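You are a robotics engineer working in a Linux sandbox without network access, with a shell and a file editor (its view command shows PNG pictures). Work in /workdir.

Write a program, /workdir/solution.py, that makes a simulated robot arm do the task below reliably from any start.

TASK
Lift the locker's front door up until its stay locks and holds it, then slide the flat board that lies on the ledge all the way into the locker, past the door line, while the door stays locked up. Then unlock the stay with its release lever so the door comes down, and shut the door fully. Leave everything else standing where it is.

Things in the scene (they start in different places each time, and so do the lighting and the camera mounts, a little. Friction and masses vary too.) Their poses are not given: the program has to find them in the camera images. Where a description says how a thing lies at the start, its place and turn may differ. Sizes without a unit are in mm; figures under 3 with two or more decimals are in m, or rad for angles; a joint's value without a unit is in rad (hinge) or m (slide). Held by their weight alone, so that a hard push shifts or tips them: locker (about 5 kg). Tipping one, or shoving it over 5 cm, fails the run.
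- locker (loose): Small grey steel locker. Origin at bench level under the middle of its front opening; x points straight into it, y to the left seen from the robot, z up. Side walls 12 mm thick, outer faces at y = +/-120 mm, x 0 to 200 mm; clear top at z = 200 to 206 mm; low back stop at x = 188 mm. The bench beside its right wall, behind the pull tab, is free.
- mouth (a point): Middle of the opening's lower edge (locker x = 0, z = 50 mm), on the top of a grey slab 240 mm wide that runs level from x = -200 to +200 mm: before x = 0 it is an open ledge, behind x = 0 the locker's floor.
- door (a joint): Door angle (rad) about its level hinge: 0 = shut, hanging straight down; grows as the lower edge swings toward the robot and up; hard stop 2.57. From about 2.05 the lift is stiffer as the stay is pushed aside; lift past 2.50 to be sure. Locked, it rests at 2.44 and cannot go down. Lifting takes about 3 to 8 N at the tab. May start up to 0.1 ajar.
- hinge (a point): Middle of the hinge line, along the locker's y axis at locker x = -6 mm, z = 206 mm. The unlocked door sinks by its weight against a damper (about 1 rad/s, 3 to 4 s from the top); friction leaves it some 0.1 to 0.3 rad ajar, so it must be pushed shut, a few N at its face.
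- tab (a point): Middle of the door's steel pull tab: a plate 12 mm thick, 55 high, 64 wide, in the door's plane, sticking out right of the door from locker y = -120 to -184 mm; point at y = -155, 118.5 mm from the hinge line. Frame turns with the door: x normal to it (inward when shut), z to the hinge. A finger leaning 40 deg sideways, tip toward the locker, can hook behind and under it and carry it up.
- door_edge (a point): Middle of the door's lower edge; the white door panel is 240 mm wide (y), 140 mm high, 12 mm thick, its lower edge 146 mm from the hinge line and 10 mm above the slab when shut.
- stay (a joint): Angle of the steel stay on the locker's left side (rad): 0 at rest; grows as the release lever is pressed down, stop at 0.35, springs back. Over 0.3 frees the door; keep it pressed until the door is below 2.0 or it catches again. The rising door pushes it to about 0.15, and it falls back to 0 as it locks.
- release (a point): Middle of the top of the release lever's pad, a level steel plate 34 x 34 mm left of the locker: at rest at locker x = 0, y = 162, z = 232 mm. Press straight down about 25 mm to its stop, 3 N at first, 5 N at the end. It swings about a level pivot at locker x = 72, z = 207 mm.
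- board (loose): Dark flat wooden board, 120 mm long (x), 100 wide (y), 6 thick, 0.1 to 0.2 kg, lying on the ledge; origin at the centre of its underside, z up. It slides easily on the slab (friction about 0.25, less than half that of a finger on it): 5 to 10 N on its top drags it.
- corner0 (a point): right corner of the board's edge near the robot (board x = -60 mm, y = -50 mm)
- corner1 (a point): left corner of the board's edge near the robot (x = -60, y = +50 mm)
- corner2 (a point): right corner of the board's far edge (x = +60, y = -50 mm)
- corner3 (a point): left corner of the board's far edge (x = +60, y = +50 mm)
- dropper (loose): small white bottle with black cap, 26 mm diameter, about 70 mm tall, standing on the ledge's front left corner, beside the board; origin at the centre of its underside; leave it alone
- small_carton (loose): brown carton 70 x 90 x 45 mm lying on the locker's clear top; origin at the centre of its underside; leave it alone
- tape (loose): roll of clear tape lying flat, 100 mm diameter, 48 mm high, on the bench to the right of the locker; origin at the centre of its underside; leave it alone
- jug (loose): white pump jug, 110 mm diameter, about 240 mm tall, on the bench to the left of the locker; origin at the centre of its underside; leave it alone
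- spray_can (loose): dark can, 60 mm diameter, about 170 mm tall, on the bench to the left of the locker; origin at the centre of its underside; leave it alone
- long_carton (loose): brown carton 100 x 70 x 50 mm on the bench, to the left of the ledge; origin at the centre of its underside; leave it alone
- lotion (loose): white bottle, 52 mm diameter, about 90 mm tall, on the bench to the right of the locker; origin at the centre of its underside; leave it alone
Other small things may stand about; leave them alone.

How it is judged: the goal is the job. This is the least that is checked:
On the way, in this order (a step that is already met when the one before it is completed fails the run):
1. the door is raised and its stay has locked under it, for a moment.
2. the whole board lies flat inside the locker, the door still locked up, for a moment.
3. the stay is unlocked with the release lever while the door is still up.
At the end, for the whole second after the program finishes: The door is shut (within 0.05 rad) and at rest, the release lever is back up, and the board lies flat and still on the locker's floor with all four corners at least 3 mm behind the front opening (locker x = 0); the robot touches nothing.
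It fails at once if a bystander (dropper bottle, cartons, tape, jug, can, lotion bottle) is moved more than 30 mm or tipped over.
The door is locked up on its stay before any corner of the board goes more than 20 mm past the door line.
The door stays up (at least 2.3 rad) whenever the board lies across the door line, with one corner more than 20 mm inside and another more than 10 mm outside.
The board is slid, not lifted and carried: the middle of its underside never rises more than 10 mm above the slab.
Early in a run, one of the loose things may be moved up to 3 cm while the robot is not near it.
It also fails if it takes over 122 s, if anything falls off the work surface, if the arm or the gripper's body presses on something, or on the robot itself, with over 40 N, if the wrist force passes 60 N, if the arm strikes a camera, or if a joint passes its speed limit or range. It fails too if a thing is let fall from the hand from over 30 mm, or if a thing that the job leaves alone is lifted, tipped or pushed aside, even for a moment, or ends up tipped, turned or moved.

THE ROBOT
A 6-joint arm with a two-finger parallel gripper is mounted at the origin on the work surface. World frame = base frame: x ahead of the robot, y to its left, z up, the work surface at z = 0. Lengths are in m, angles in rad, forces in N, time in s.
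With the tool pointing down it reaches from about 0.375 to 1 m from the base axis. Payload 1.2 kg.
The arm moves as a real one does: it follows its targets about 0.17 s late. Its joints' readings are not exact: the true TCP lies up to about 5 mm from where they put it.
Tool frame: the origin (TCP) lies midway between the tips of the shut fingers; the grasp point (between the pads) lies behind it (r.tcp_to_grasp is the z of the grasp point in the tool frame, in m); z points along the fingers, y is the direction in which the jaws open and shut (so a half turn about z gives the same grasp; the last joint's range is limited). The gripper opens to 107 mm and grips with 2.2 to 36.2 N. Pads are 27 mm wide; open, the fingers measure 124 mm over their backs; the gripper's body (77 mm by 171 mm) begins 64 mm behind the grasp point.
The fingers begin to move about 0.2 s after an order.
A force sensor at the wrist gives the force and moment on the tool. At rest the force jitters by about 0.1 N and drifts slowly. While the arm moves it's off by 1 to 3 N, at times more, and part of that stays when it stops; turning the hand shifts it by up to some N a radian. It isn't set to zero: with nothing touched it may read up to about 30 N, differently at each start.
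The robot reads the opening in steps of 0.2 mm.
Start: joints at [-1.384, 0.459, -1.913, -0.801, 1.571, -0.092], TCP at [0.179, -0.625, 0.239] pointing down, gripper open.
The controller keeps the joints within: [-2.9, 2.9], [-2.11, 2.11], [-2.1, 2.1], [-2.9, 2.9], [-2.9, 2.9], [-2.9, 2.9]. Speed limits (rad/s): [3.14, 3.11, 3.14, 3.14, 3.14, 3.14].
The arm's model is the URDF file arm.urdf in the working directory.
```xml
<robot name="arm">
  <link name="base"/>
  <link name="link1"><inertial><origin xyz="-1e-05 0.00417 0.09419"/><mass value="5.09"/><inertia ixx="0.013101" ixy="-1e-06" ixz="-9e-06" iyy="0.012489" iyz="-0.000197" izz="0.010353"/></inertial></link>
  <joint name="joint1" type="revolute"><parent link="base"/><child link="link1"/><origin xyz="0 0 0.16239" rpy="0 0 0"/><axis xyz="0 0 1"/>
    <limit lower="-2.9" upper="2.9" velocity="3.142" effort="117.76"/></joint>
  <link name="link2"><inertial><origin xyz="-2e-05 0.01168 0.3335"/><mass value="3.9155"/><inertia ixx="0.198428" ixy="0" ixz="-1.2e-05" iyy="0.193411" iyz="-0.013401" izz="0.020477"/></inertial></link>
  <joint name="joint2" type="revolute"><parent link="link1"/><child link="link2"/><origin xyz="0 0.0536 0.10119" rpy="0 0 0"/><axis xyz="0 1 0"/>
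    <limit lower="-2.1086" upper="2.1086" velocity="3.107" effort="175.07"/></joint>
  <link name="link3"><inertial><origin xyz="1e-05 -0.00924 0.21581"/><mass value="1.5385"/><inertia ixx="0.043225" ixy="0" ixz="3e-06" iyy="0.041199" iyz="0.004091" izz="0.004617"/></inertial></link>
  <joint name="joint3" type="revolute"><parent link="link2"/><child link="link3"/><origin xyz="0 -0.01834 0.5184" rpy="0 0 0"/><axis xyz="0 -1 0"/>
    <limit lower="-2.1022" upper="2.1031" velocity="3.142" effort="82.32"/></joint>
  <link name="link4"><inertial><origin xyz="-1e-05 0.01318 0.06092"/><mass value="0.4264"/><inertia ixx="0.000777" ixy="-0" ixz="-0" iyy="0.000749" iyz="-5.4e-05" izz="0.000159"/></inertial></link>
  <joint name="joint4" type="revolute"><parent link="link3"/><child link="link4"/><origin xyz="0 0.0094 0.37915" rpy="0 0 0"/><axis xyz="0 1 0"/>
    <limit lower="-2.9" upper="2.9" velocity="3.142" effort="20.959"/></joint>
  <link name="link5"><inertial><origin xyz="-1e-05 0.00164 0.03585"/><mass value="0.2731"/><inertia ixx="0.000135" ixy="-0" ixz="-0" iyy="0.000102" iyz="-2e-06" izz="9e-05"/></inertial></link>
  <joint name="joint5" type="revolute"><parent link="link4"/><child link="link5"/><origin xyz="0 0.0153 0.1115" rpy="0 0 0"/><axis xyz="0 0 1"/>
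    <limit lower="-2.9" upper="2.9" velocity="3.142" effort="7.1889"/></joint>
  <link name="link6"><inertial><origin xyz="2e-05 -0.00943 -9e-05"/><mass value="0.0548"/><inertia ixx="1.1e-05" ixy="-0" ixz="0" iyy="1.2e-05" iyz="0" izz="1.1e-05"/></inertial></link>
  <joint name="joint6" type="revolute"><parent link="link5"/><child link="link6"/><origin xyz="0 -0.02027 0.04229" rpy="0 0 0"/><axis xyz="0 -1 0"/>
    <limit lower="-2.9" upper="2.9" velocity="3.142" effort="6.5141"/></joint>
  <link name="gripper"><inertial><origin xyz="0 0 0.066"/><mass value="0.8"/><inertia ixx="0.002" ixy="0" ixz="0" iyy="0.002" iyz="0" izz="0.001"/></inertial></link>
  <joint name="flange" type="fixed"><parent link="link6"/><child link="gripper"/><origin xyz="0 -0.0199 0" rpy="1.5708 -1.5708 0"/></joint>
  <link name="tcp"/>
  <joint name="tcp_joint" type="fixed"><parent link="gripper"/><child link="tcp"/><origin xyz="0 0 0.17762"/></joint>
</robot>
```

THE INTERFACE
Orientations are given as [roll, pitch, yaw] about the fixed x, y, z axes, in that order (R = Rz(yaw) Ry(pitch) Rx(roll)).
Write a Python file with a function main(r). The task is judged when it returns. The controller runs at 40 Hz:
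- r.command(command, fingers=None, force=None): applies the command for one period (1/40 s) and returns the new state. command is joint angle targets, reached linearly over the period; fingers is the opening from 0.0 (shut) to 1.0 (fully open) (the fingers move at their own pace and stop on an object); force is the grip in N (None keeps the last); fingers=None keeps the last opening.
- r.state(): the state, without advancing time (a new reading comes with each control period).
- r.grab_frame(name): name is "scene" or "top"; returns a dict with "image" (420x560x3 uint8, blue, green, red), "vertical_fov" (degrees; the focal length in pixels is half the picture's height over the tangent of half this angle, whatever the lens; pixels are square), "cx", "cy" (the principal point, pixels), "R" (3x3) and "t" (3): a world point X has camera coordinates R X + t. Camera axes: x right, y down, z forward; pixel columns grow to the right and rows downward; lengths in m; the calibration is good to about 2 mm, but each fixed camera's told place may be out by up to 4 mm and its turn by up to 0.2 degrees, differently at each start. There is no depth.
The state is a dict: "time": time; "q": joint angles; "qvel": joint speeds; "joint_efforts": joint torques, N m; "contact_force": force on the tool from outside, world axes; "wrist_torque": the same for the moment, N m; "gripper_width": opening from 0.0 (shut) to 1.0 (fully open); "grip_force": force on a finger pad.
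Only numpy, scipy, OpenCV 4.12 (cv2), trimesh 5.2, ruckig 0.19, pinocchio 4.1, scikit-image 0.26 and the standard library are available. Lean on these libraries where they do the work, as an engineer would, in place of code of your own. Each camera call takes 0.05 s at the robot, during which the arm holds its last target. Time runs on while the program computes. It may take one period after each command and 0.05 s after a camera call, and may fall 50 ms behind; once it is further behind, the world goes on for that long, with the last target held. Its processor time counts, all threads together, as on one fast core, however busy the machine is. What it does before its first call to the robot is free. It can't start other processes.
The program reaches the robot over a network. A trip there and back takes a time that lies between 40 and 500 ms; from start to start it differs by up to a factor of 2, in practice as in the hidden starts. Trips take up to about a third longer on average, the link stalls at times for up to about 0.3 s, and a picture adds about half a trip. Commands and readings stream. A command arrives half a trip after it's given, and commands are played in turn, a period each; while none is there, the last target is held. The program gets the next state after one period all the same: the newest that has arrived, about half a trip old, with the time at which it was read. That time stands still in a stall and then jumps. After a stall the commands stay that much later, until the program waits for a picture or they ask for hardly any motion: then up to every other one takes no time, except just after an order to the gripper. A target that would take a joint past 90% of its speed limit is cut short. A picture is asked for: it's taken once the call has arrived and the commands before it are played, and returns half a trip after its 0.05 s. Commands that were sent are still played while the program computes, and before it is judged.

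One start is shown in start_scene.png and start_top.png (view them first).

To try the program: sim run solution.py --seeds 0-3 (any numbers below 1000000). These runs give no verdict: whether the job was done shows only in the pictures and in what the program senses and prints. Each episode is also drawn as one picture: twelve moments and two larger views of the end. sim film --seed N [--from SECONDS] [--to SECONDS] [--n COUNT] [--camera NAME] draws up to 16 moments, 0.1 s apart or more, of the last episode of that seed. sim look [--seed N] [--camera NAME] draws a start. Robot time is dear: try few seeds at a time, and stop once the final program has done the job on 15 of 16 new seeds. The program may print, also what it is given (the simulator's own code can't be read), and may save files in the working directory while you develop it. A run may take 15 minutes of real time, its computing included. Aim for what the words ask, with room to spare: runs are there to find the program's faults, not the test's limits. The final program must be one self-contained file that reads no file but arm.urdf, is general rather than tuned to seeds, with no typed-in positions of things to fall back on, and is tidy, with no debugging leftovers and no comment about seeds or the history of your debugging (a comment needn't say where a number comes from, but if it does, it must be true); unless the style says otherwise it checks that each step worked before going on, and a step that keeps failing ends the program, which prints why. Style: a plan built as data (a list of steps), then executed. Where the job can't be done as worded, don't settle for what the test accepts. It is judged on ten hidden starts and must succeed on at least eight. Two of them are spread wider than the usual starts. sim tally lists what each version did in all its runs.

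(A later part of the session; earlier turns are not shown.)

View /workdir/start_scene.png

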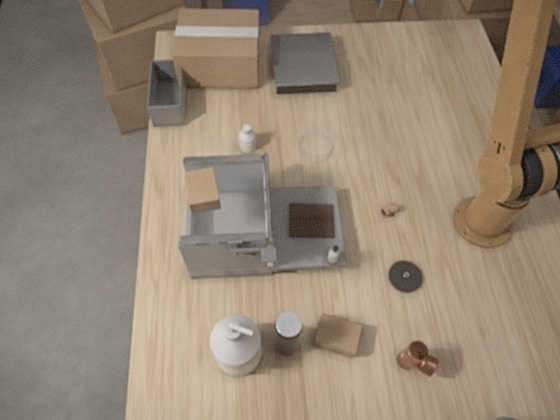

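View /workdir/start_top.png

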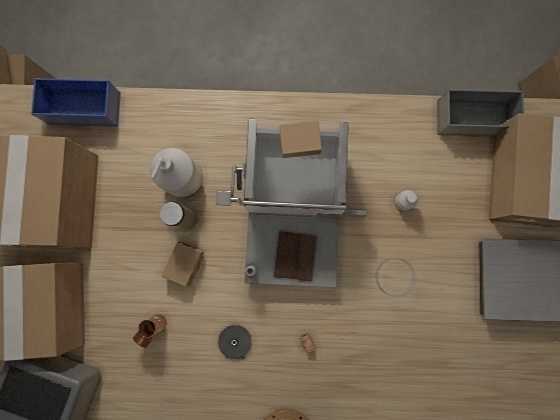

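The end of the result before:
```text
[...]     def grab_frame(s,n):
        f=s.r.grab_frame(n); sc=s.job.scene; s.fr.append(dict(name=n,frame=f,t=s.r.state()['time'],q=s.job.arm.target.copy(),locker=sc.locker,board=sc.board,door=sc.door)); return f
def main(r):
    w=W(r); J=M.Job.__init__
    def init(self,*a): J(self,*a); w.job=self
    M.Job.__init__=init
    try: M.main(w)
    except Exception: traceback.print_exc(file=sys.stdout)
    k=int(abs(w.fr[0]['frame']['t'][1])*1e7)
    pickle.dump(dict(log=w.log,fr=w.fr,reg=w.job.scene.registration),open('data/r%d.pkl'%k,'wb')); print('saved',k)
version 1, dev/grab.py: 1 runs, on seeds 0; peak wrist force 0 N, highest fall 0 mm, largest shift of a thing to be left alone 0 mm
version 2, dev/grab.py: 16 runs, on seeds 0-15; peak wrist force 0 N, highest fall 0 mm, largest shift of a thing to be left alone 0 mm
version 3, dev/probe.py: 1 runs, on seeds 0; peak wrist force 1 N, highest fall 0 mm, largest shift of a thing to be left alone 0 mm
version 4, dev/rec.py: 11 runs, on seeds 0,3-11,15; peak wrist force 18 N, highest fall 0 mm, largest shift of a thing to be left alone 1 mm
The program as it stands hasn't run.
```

```bash
cd /workdir && sim run solution.py --seeds 100-103
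```

```text
seed 100: ran (48.82 s, 12.58 s of it while the program computed)
  peaks (forces smoothed over 0.04 s; joint_speed as a share of its limit): {'wrist_N': 12.29, 'joint_speed': 0.57}
  printed:
      1.1 s  done: find the locker, its door and the board
     20.3 s  done: lift the door onto its stay
     21.0 s  done: find the board again
     39.1 s  done: draw the board into the opening
    Try 1 of 3 to slide the board all the way in failed: the arm has no room for this.
    Try 2 of 3 to slide the board all the way in failed: the arm has no room for this.
    Try 3 of 3 to slide the board all the way in failed: the arm has no room for this.
    Stopped: could not slide the board all the way in.
seed 101: ran (96.04 s, 3.43 s of it while the program computed)
  peaks (forces smoothed over 0.04 s; joint_speed as a share of its limit): {'wrist_N': 19.29, 'joint_speed': 0.58}
  printed:
      1.4 s  done: find the locker, its door and the board
     19.9 s  done: lift the door onto its stay
     20.9 s  done: find the board again
     39.8 s  done: draw the board into the opening
     51.9 s  done: slide the board all the way in
     55.3 s  done: take the hand out from under the door
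     69.8 s  done: press the release lever
    Try 1 of 2 to push the door shut failed: the door is 0.05 rad ajar.
     93.7 s  done: push the door shut
     94.6 s  done: confirm that the board is inside
    Finished: door at 0.000 rad, board 12 mm behind the door line.
seed 102: ran (86.81 s, 3.98 s of it while the program computed)
  peaks (forces smoothed over 0.04 s; joint_speed as a share of its limit): {'wrist_N': 13.53, 'joint_speed': 0.57}
  printed:
      1.3 s  done: find the locker, its door and the board
     19.5 s  done: lift the door onto its stay
     20.3 s  done: find the board again
     39.4 s  done: draw the board into the opening
     52.5 s  done: slide the board all the way in
     56.3 s  done: take the hand out from under the door
     70.8 s  done: press the release lever
     84.6 s  done: push the door shut
     85.4 s  done: confirm that the board is inside
    Finished: door at 0.000 rad, board 18 mm behind the door line.
seed 103: ran (80.18 s, 3.67 s of it while the program computed)
  peaks (forces smoothed over 0.04 s; joint_speed as a share of its limit): {'wrist_N': 16.54, 'joint_speed': 0.57}
  printed:
      1.2 s  done: find the locker, its door and the board
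     18.5 s  done: lift the door onto its stay
     19.1 s  done: find the board again
     37.0 s  done: draw the board into the opening
     48.4 s  done: slide the board all the way in
     51.8 s  done: take the hand out from under the door
     66.1 s  done: press the release lever
     78.2 s  done: push the door shut
     78.8 s  done: confirm that the board is inside
    Finished: door at -0.008 rad, board 12 mm behind the door line.
seed 100 drawn, picture: /workdir/pics/film_33_100.png
seed 101 drawn, picture: /workdir/pics/film_33_101.png
seed 102 drawn, picture: /workdir/pics/film_33_102.png
seed 103 drawn, picture: /workdir/pics/film_33_103.png
4 run
```

View /workdir/pics/film_33_100.png

View /workdir/pics/film_33_101.png

```bash
cd /workdir && cat dev/dry.py; cat dev/grab.py; sim look --help
```

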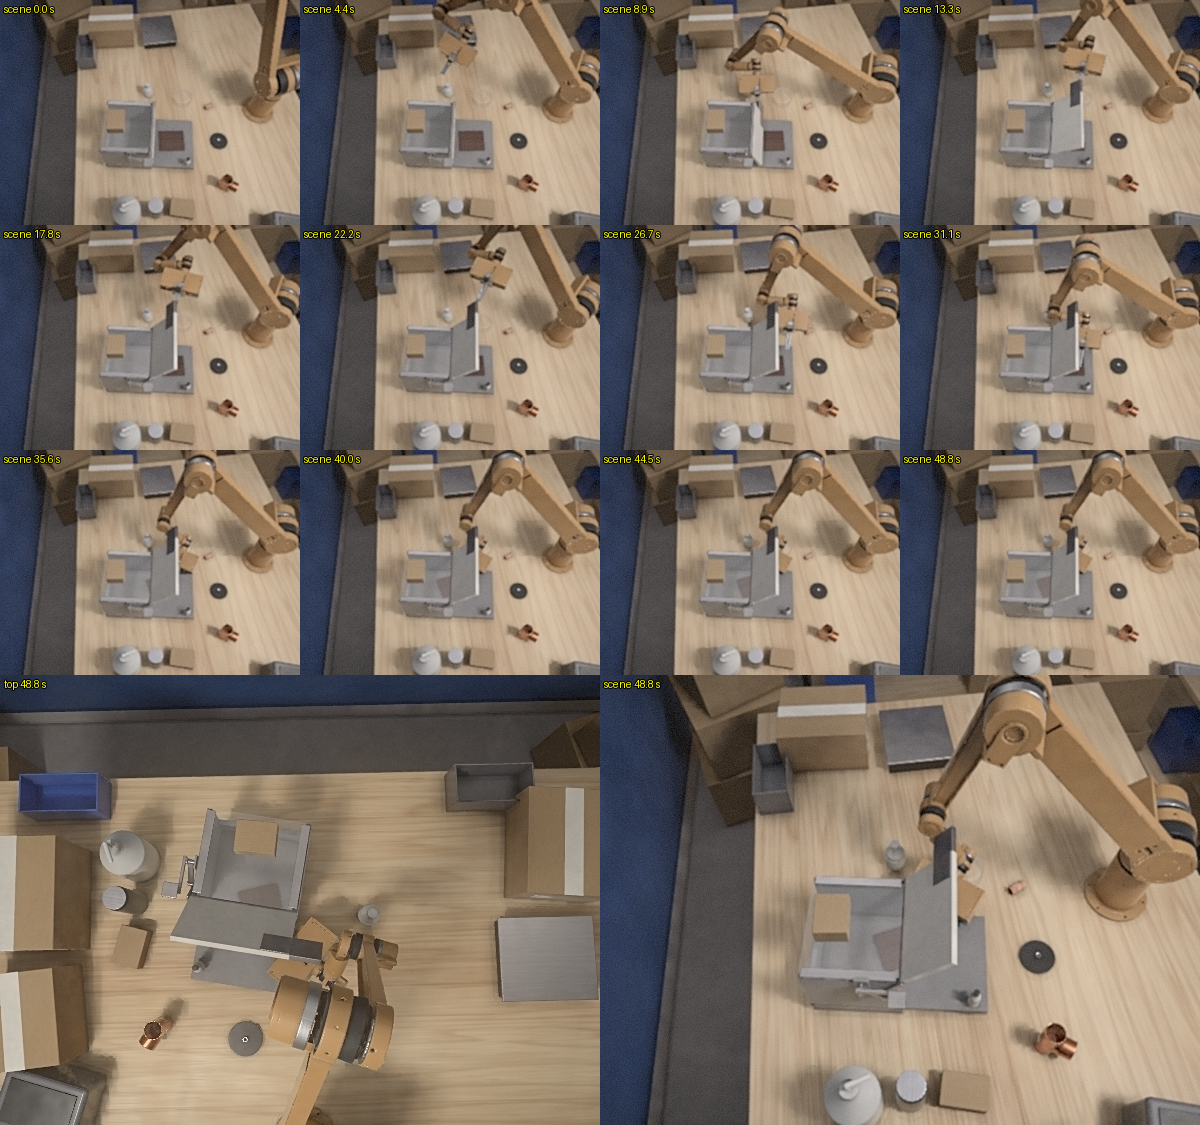

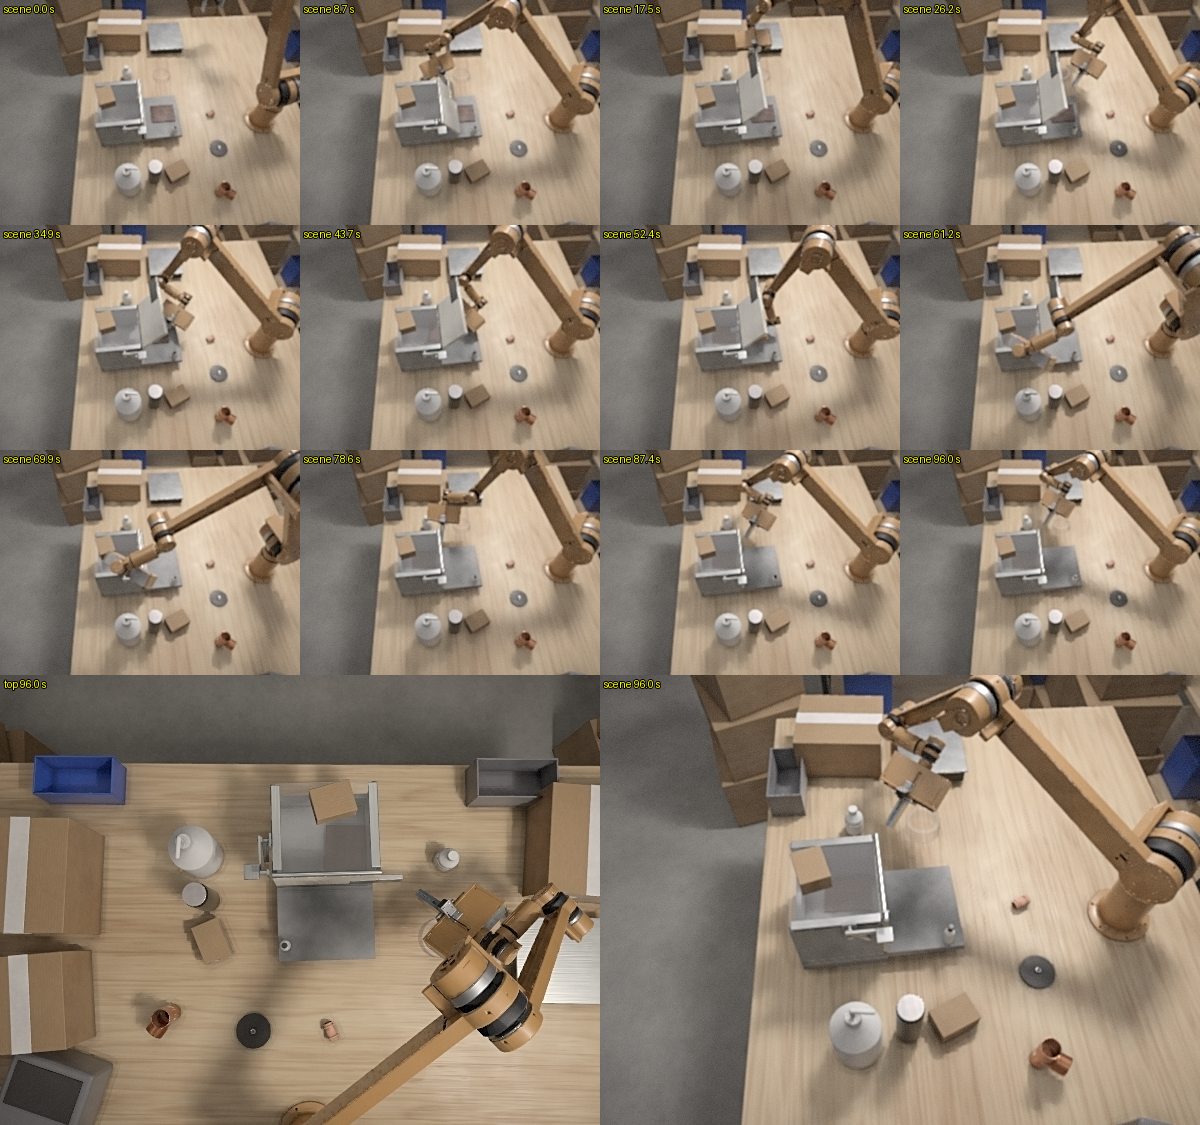

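```text
"""Kinematic dry run of the plan with a fake robot and scene: checks planning, clearance and time."""
import sys,os; sys.path.insert(0,'/workdir'); os.chdir('/workdir')
import solution as S, numpy as np, time, io, contextlib
K=S.KINEMATICS
class Rob:
    def __init__(s): s.q=np.array([-1.384,0.459,-1.913,-0.801,1.571,-0.092]); s.t=0; s.Q=[s.q]; s.job=None
    def state(s):
        F=np.zeros(3)
        if s.job and s.job.scene.locker is not None:
            P=K.poses(s.q[None])[0,0]; tip=S.unplace(P[:3,3]+.0135*P[:3,0],s.job.scene.locker)
            if abs(tip[1])<.11 and tip[2]<.056: F[2]=(.056-tip[2])*8000
            if tip[1]>.14 and tip[2]<.207: F[2]=(.207-tip[2])*8000
            if -.17<tip[1]<-.13 and s.job.scene.door<1 and s.released and tip[0]>-.012: F[0]=-10
        return dict(time=s.t,q=s.q,qvel=np.zeros(6),contact_force=F)
    released=False
    def command(s,q,**k): s.q=q; s.t+=.025; s.Q.append(q); return s.state()
def run(a):
    L,B=map(np.array,a); r=Rob(); info=[]
    class Sc(S.Scene):
        def look(s): r.t+=.85
        def survey(s): s.locker=L; s.board=B; r.t+=2; r.job=job[0]
        def update(s,span=0): r.t+=1
        def find_door(s,lo,hi):
            r.released|= s.board[0]>.05 and not job[0].under_door and r.Qmax()
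            s.door=(2.475 if lo>2 else (0.0 if lo<0 else .2) if r.released else 2.44)
        def find_board(s,g,sp): s.board=np.array(g[0])
    r.Qmax=lambda: (S.unplace(K.tcp(r.q)[0],L)[1]>.13)
    job=[]; oj=S.Job; osc=S.Scene; ob=S.Job.passable
    def init(*a):
        j=oj(*a); job.append(j); return j
    def best(self,rt):
        A=np.degrees(rt.attitude(rt.last)).round().astype(int)
        info.append(f"{rt.room(L)*1000:.0f}/{rt.flip}"+(f"{A.ravel()}{(rt.stations(rt.last)[1:3]*1000).round()}" if rt.manoeuvre is S.DRAG and rt.stations(rt.last)[1]>-.1 else '')); return ob(self,rt)
    oj.passable=best; S.Job=init; S.Scene=Sc; o=io.StringIO(); t=time.process_time()
    with contextlib.redirect_stdout(o): S.main(r)
    S.Job=oj; S.Scene=osc; oj.passable=ob
    Q=np.array(r.Q+r.Q[-1:]*3); v=np.abs(np.diff(Q,axis=0)).max()*40; acc=np.abs(np.diff(Q,2,axis=0)).max()*1600
    bad=[l for l in o.getvalue().splitlines() if 'fail' in l][:1]+o.getvalue().splitlines()[-1:]
    import model as MM
    up=cl=1e9
    for q in Q[::6]:
        Sx=MM.spheres(q); H=np.vstack([Sx[k] for k in ('finger','body','cam','wrist','l4')]); U=np.vstack([Sx['upper'],MM.cap((0,0,0),(0,0,.3),.09,.05)])
        up=min(up,(np.linalg.norm(H[:,None,:3]-U[None,:,:3],axis=2)-H[:,3:]-U[:,3]).min())
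        A=np.vstack([H,Sx['j4'],Sx['fore']])
        cl=min(cl,*[(MM.sdbox(A[:,:3],*b)-A[:,3]).min() for b in (((.6,-.9,0),(.88,-.565,.19)),((.83,-.62,0),(.96,-.42,.11)),((.38,-.8,0),(.61,-.49,.09)))])
    info.append(f'UP{up*1000:.0f} CL{cl*1000:.0f}')
    if len(sys.argv)>2: print(o.getvalue())
    return f"{L.round(3)} {B.round(2)} T={r.t:.0f} cpu={time.process_time()-t:.1f} v={v:.1f} a={acc:.0f} zmax={K.tcp(Q[::5])[:,2].max():.2f} {' '.join(info)} {str(bad).replace('Finished: door at 0.000 rad, board','').replace(' behind the door line.','')}"
if __name__=='__main__':
    g=np.random.default_rng(0); n=int(sys.argv[1])
    A=[((.639,.063,-.187),(-.097,.023,.31)),((.603,.039,-.184),(-.092,.013,0)),((.59,.15,-.2),(-.11,0,-.2)),((.59,.07,-.2),(-.11,0,.2))]+[((g.uniform(.58,.66),g.uniform(-.19,.19),g.uniform(-.27,.27)),(g.uniform(-.13,-.09),g.uniform(-.06,.03),g.uniform(-.35,.35))) for _ in range(n)]
    if os.environ.get('C'): A=[((x,y,a),(-.11,-.01,0)) for x in (.575,.665) for y in (-.22,-.15,.2) for a in (-.3,0,.3)]
    from multiprocessing import Pool
    for l in Pool(4).map(run,A[:n]): print(l)
import numpy as np, pickle, os, time
def main(r):
    out={}
    for n in ['scene','top','scene','top']:
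        out.setdefault(n,[]).append(r.grab_frame(n))
    k=int(abs(out['top'][0]['t'][1])*1e7)
    pickle.dump(out,open('data/f%d.pkl'%k,'wb')); print(k, r.state()['time'])
usage: sim look [-h] [--seed SEED] [--camera CAMERA]

options:
  -h, --help       show this help message and exit
  --seed SEED
  --camera CAMERA
```

```bash
cd /workdir && sim run dev/grab.py --seeds 100 | head -5; cat dev/t2.py; cat dev/model.py
```

```text
seed 100: ran (2.62 s)
  peaks (forces smoothed over 0.04 s; joint_speed as a share of its limit): {'wrist_N': 0.02, 'joint_speed': 0.0}
  printed:
    6024674 1.2333
1 run
import sys,os,time; sys.path.insert(0,'/workdir')
from common import *
import solution as S
class A: kinematics=S.KINEMATICS; target=np.array([-1.384,0.459,-1.913,-0.801,1.571,-0.092])
for s in range(16):
    d=load(s)
    class R:
        def grab_frame(n): return d[n][0]
    sc=S.Scene(R,A); t=time.time(); sc.survey(); print(s,sc.locker.round(3),(sc.board*[1000,1000,57.3]).round(1),round(sc.door,3),round(time.time()-t,2))
import numpy as np, pinocchio as pin
m=pin.buildModelFromUrdf('/workdir/arm.urdf'); d=m.createData(); F=m.getFrameId('tcp')
def fk(q):
    pin.framesForwardKinematics(m,d,q); return d.oMf[F].translation.copy(),d.oMf[F].rotation.copy()
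def boxpts(lo,hi,st=.012):
    g=np.stack(np.meshgrid(*[np.linspace(a,b,max(2,int((b-a)/st)+2)) for a,b in zip(lo,hi)],indexing='ij'),-1).reshape(-1,3)
    k=(np.isclose(g,lo)|np.isclose(g,hi)).sum(1); g=g[k>=1]
    return np.c_[g,np.zeros(len(g))]
def cap(a,b,r,st=.012):
    n=int(np.linalg.norm(np.subtract(a,b))/st)+2
    return np.c_[np.linspace(a,b,n),np.full(n,r)]
PARTS={'finger':('tcp',boxpts((-.0135,-.008,-.075),(.0135,.008,0))),
 'body':('tcp',boxpts((-.023,-.0855,-.175),(.023,.0855,-.084),.02)),
 'cam':('tcp',boxpts((-.054,-.03,-.11),(-.023,.03,-.075),.02)),
 'wrist':('tcp',cap((0,0,-.18),(0,0,-.245),.026)),
 'l4':('link4',cap((0,.0153,0),(0,.0153,.15),.027)),
 'j4':('link4',cap((0,.015,0),(0,-.075,0),.031)),
 'fore':('link3',cap((0,-.012,0),(0,-.012,.37),.026,.02)),
 'upper':('link2',cap((0,.03,0),(0,.03,.52),.05,.04))}
LIM=np.array([2.9,2.1,2.1,2.9,2.9,2.9])
def wrap(a): return (a+np.pi)%(2*np.pi)-np.pi
def ik(p,R,flip):
    u=R[:,2]; W=p-.21779*u
    rho=np.hypot(*W[:2]); q1=np.arctan2(W[1],W[0])-np.arcsin(.05996/rho)
    e=np.array([np.cos(q1),np.sin(q1),0]); n=np.array([-e[1],e[0],0])
    w=flip*np.cross(u,n); w/=np.linalg.norm(w)
    J=W-.15379*w; r=J@e; z=J[2]-.26358
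    c=(r*r+z*z-.5184**2-.37915**2)/(2*.5184*.37915)
    if abs(c)>1: return None
    b=np.arccos(c); q2=np.arctan2(r,z)-np.arctan2(.37915*np.sin(b),.5184+.37915*np.cos(b))
    q4=wrap(np.arctan2(w@e,w[2])-q2-b)
    x4=np.cross(n,w); q5=np.arctan2(u@x4,-u@n)
    q=np.array([q1,q2,-b,q4,q5,0]); R0=fk(q)[1]; D=R0.T@R; q[5]=np.arctan2(D[1,0],D[0,0])
    return q
def sdbox(P,lo,hi):
    c=(np.add(lo,hi))/2; h=(np.subtract(hi,lo))/2; q=np.abs(P-c)-h
    return np.linalg.norm(np.maximum(q,0),axis=1)+np.minimum(q.max(1),0)
def sdcyl(P,x,y,r,z0,z1):
    a=np.hypot(P[:,0]-x,P[:,1]-y)-r; b=np.abs(P[:,2]-(z0+z1)/2)-(z1-z0)/2
    return np.hypot(np.maximum(a,0),np.maximum(b,0))+np.minimum(np.maximum(a,b),0)
def Rz(a): return np.array([[np.cos(a),-np.sin(a),0],[np.sin(a),np.cos(a),0],[0,0,1]])
def env(P,th):
    D=P-[-.006,0,.206]; Q=np.c_[D[:,0]*np.cos(th)-D[:,2]*np.sin(th),D[:,1],D[:,0]*np.sin(th)+D[:,2]*np.cos(th)]
    return {'slab':sdbox(P,(-.2,-.12,0),(.2,.12,.05)),'wallR':sdbox(P,(0,-.12,0),(.2,-.108,.206)),'wallL':sdbox(P,(0,.108,0),(.2,.12,.206)),
     'top':sdbox(P,(-.012,-.12,.2),(.2,.12,.212)),'door':sdbox(Q,(-.006,-.12,-.146),(.006,.12,0)),'tab':sdbox(Q,(-.006,-.184,-.146),(.006,-.12,-.091)),
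     'pad':sdbox(P,(-.03,.12,.17),(.08,.18,.232)),'dropper':sdcyl(P,-.172,.098,.022,.05,.122),'bench':P[:,2],
     'tape':sdcyl(P,-.16,-.27,.08,0,.048),'lotion':sdcyl(P,.04,-.29,.06,0,.095),'jug':sdcyl(P,.08,.33,.09,0,.245),'can':sdcyl(P,-.03,.32,.06,0,.175),'carton':sdbox(P,(.09,-.11,.2),(.2,.11,.252))}
def clear(q,L,th,skip=()):
    S=spheres(q); names=np.concatenate([[k]*len(v) for k,v in S.items()]); A=np.vstack(list(S.values()))
    P=(A[:,:3]-[L[0],L[1],0])@Rz(L[2]); out=[]
    for k,v in env(P,th).items():
        v=v-A[:,3]
        for a,b in skip:
            if b==k: v[names==a]=9
        i=v.argmin(); out.append((round(v[i]*1000,1),str(names[i]),k))
    H=np.vstack([S['body'],S['cam'],S['wrist']]); Fo=np.vstack([S['fore'],S['upper']])
    v=(np.linalg.norm(H[:,None,:3]-Fo[None,:,:3],axis=2)-H[:,3:]-Fo[:,3]); out.append((round(v.min()*1000,1),'hand','self'))
    return sorted(out)
def spheres(q):
    pin.framesForwardKinematics(m,d,q); o={}
    for k,(f,P) in PARTS.items():
        M=d.oMf[m.getFrameId(f)]; o[k]=np.c_[P[:,:3]@M.rotation.T+M.translation,P[:,3]]
    return o
if __name__=='__main__':
    import pickle,cv2
    from vis import View
    log,fr=pickle.load(open('/workdir/data/probe.pkl','rb')); ims=[]
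    for i,n in [(0,'scene'),(0,'top'),(1,'top'),(2,'top')]:
        s,f=fr[i]; v=View(f[n]); im=cv2.resize(v.image,None,fx=2,fy=2,interpolation=cv2.INTER_CUBIC)
        for k,S in spheres(s['q']).items():
            uv=v.px(S[:,:3]); z=(S[:,:3]@v.R.T+v.t)[:,2]
            if S[0,3]==0: cv2.polylines(im,[cv2.convexHull((uv*2).astype(np.int32))],True,(0,255,0),1)
            else:
                mk=np.zeros(im.shape[:2],np.uint8)
                for u,r,zz in zip(uv,S[:,3],z): cv2.circle(mk,tuple((u*2).astype(int)),int(2*r*v.f/zz),255,-1)
                cv2.drawContours(im,cv2.findContours(mk,0,1)[0],-1,(0,0,255),1)
        ims.append(im)
    cv2.imwrite('/workdir/pics/z.png',np.vstack([np.hstack(ims[:2]),np.hstack(ims[2:])]))
```

```bash
cd /workdir/dev && export OMP_NUM_THREADS=1; python t2.py; python - <<'EOF'
import sys,os,pickle; sys.path.insert(0,'/workdir'); os.chdir('/workdir')
import numpy as np, solution as S
class A: kinematics=S.KINEMATICS; target=np.array([-1.384,0.459,-1.913,-0.801,1.571,-0.092])
d=pickle.load(open('data/f6024674.pkl','rb'))
class R:
    def grab_frame(n): return d[n][0]
sc=S.Scene(R,A); sc.survey(); print(sc.locker,sc.board,sc.door)
EOF
```

```text
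[ 0.58247728  0.11905073 -0.18168609] [-0.09522117 -0.00671929  0.06665147] 0.02
Error:   File arm.urdf does not exist
         at line 58 in /project/urdfdom/urdf_parser/src/model.cpp
Traceback (most recent call last):
  File "/workdir/dev/t2.py", line 3, in <module>
    import solution as S
  File "/workdir/solution.py", line 963, in <module>
    KINEMATICS = Kinematics()
  File "/workdir/solution.py", line 139, in __init__
    self.model = pin.buildModelFromUrdf("arm.urdf")
                 ~~~~~~~~~~~~~~~~~~~~~~^^^^^^^^^^^^
ValueError: The file arm.urdf does not contain a valid URDF model.
```

```bash
cd /workdir && export OMP_NUM_THREADS=1; PYTHONPATH=dev python dev/t2.py; cat > dev/t9.py <<'EOF'
import sys,os; sys.path.insert(0,'/workdir'); sys.path.insert(0,'/workdir/dev'); os.chdir('/workdir')
import numpy as np, solution as S, model as MM
K=S.KINEMATICS
L=np.array(eval(sys.argv[1]))
# best clearance for a fingertip at (x,y), over tilt, azimuth, roll, flip
for x in (0.0,0.01,0.02,0.03):
  for y in (-0.085,-0.07,-0.05,-0.03,0.0):
    out=[]
    for rolls in ((0,),(-30,-20,-10,10,20,30)):
      best=(-9,)
      for roll in rolls:
       for flip in (1,-1):
        G=S.attitudes((44,86,2),(-40,100,4)); R=S.hand_rotation(G)@S.turn(np.radians(roll))
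        p=np.array([x,y,.056])-.0135*R[:,:,0]
        q=K.inverse(S.place(p,L),S.turn(L[2])@R,flip); ok=(np.abs(q)<S.JOINT_LIMITS-.012).all(1)
        if not ok.any(): continue
        c=K.clearance(q[ok],L,2.44,('slab',)); i=c.argmax()
        if c[i]>best[0]: best=(c[i],np.degrees(G[ok][i]).round(),roll,flip,q[ok][i])
      out.append(f"{best[0]*1000:5.1f} {best[1]} r{best[2]} f{best[3]} q3={best[4][2]:.2f} {[c for c in MM.clear(best[4],L,2.44,(('finger','slab'),))[:2]]}".replace('np.float64',''))
    print(x,y,' | '.join(out))
EOF
python dev/t9.py "[.582,.119,-.182]"
```

```text
0.0 -0.085  11.3 [62. 44.] r0 f-1 q3=-1.96 [((8.5), 'finger', 'wallR'), ((15.8), 'l4', 'tab')] |  12.2 [72. 44.] r-10 f-1 q3=-2.08 [((8.9), 'body', 'slab'), ((9.5), 'finger', 'wallR')]
0.0 -0.07  16.6 [68. 48.] r0 f-1 q3=-1.99 [((7.9), 'cam', 'wallR'), ((16.3), 'j4', 'tab')] |  18.0 [68. 52.] r-10 f-1 q3=-1.94 [((12.2), 'cam', 'wallR'), ((15.0), 'body', 'slab')]
0.0 -0.05  11.8 [70. 52.] r0 f-1 q3=-1.97 [((6.0), 'cam', 'wallR'), ((10.8), 'j4', 'tab')] |  12.3 [72. 56.] r-10 f-1 q3=-1.94 [((8.3), 'body', 'wallR'), ((8.9), 'body', 'slab')]
0.0 -0.03   7.2 [84. 60.] r0 f-1 q3=-2.05 [((2.8), 'body', 'wallR'), ((5.3), 'body', 'slab')] |   6.7 [78. 56.] r10 f-1 q3=-2.01 [((3.0), 'body', 'wallR'), ((5.7), 'j4', 'tab')]
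0.0 0.0   2.4 [ 56. -36.] r0 f-1 q3=-1.53 [((-2.2), 'l4', 'pad'), ((2.1), 'body', 'wallL')] |   2.6 [ 56. -32.] r-30 f-1 q3=-1.57 [((1.7), 'j4', 'door'), ((7.6), 'l4', 'pad')]
0.01 -0.085   9.7 [ 82. -28.] r0 f-1 q3=-2.07 [((8.3), 'body', 'slab'), ((13.9), 'j4', 'door')] |   6.0 [54. 44.] r-30 f-1 q3=-1.87 [((2.7), 'finger', 'wallR'), ((5.3), 'l4', 'tab')]
0.01 -0.07  11.8 [72. 48.] r0 f-1 q3=-2.00 [((7.7), 'cam', 'wallR'), ((19.0), 'j4', 'tab')] |  13.8 [70. 48.] r-10 f-1 q3=-1.99 [((7.5), 'cam', 'wallR'), ((12.0), 'body', 'slab')]
0.01 -0.05  10.2 [ 80. -20.] r0 f-1 q3=-2.08 [((11.2), 'body', 'slab'), ((14.2), 'j4', 'door')] |  11.2 [72. 52.] r-10 f-1 q3=-1.97 [((7.1), 'body', 'wallR'), ((8.9), 'body', 'slab')]
0.01 -0.03   4.5 [ 78. -16.] r0 f-1 q3=-2.06 [((8.3), 'j4', 'door'), ((14.2), 'body', 'slab')] |   3.8 [ 78. -16.] r10 f-1 q3=-2.07 [((-0.2), 'body', 'slab'), ((9.2), 'j4', 'door')]
0.01 0.0  -0.9 [ 58. -36.] r0 f-1 q3=-1.52 [((-6.2), 'l4', 'pad'), ((-1.2), 'body', 'wallL')] |   2.8 [ 58. -32.] r-30 f-1 q3=-1.56 [((2.1), 'l4', 'door'), ((3.6), 'l4', 'pad')]
0.02 -0.085   9.3 [ 84. -28.] r0 f-1 q3=-2.07 [((5.3), 'body', 'slab'), ((14.6), 'finger', 'wallR')] |   5.0 [58. 44.] r-30 f-1 q3=-1.88 [((-0.2), 'finger', 'wallR'), ((7.3), 'body', 'slab')]
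0.02 -0.07   8.6 [ 82. -24.] r0 f-1 q3=-2.07 [((8.3), 'body', 'slab'), ((12.7), 'j4', 'door')] |   6.8 [76. 44.] r-10 f-1 q3=-2.07 [((2.8), 'body', 'slab'), ((5.6), 'finger', 'wallR')]
0.02 -0.05  12.3 [ 82. -20.] r0 f-1 q3=-2.08 [((8.3), 'body', 'slab'), ((17.0), 'j4', 'door')] |   4.4 [76. 52.] r-10 f-1 q3=-1.99 [((0.2), 'cam', 'wallR'), ((2.8), 'body', 'slab')]
0.02 -0.03  11.7 [ 82. -16.] r0 f-1 q3=-2.08 [((8.3), 'body', 'slab'), ((18.6), 'l4', 'dropper')] |   3.8 [ 78. -12.] r10 f-1 q3=-2.08 [((-0.2), 'body', 'slab'), ((7.7), 'j4', 'door')]
0.02 0.0   2.0 [ 82. -12.] r0 f-1 q3=-2.07 [((4.0), 'l4', 'dropper'), ((8.3), 'body', 'slab')] |   3.1 [78. -8.] r10 f-1 q3=-2.07 [((-0.2), 'body', 'slab'), ((8.3), 'j4', 'door')]
0.03 -0.085   6.4 [ 86. -32.] r0 f-1 q3=-2.03 [((2.4), 'body', 'slab'), ((6.2), 'wrist', 'dropper')] |   1.9 [ 82. -24.] r10 f-1 q3=-2.08 [((-3.0), 'body', 'slab'), ((8.4), 'fore', 'door')]
0.03 -0.07   9.3 [ 84. -24.] r0 f-1 q3=-2.07 [((5.3), 'body', 'slab'), ((13.5), 'fore', 'door')] |   2.9 [62. 44.] r-30 f-1 q3=-1.90 [((-0.1), 'body', 'wallR'), ((0.4), 'body', 'slab')]
0.03 -0.05   9.3 [ 84. -20.] r0 f-1 q3=-2.08 [((5.3), 'body', 'slab'), ((19.3), 'fore', 'door')] |   0.8 [ 80. -16.] r-10 f-1 q3=-2.07 [((-3.2), 'body', 'slab'), ((6.0), 'j4', 'door')]
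0.03 -0.03   9.6 [ 82. -16.] r0 f-1 q3=-2.06 [((8.3), 'body', 'slab'), ((13.5), 'j4', 'door')] |   0.8 [ 80. -12.] r-10 f-1 q3=-2.07 [((-3.2), 'body', 'slab'), ((8.8), 'j4', 'door')]
0.03 0.0   8.6 [82. -8.] r0 f-1 q3=-2.08 [((8.3), 'body', 'slab'), ((17.1), 'body', 'dropper')] |   1.2 [78. -4.] r10 f-1 q3=-2.08 [((-0.2), 'body', 'slab'), ((4.9), 'j4', 'door')]
Traceback (most recent call last):
  File "/workdir/dev/t2.py", line 2, in <module>
    from common import *
  File "/workdir/dev/common.py", line 1, in <module>
    import pickle,numpy as np,cv2
ModuleNotFoundError: No module named 'cv2'
```

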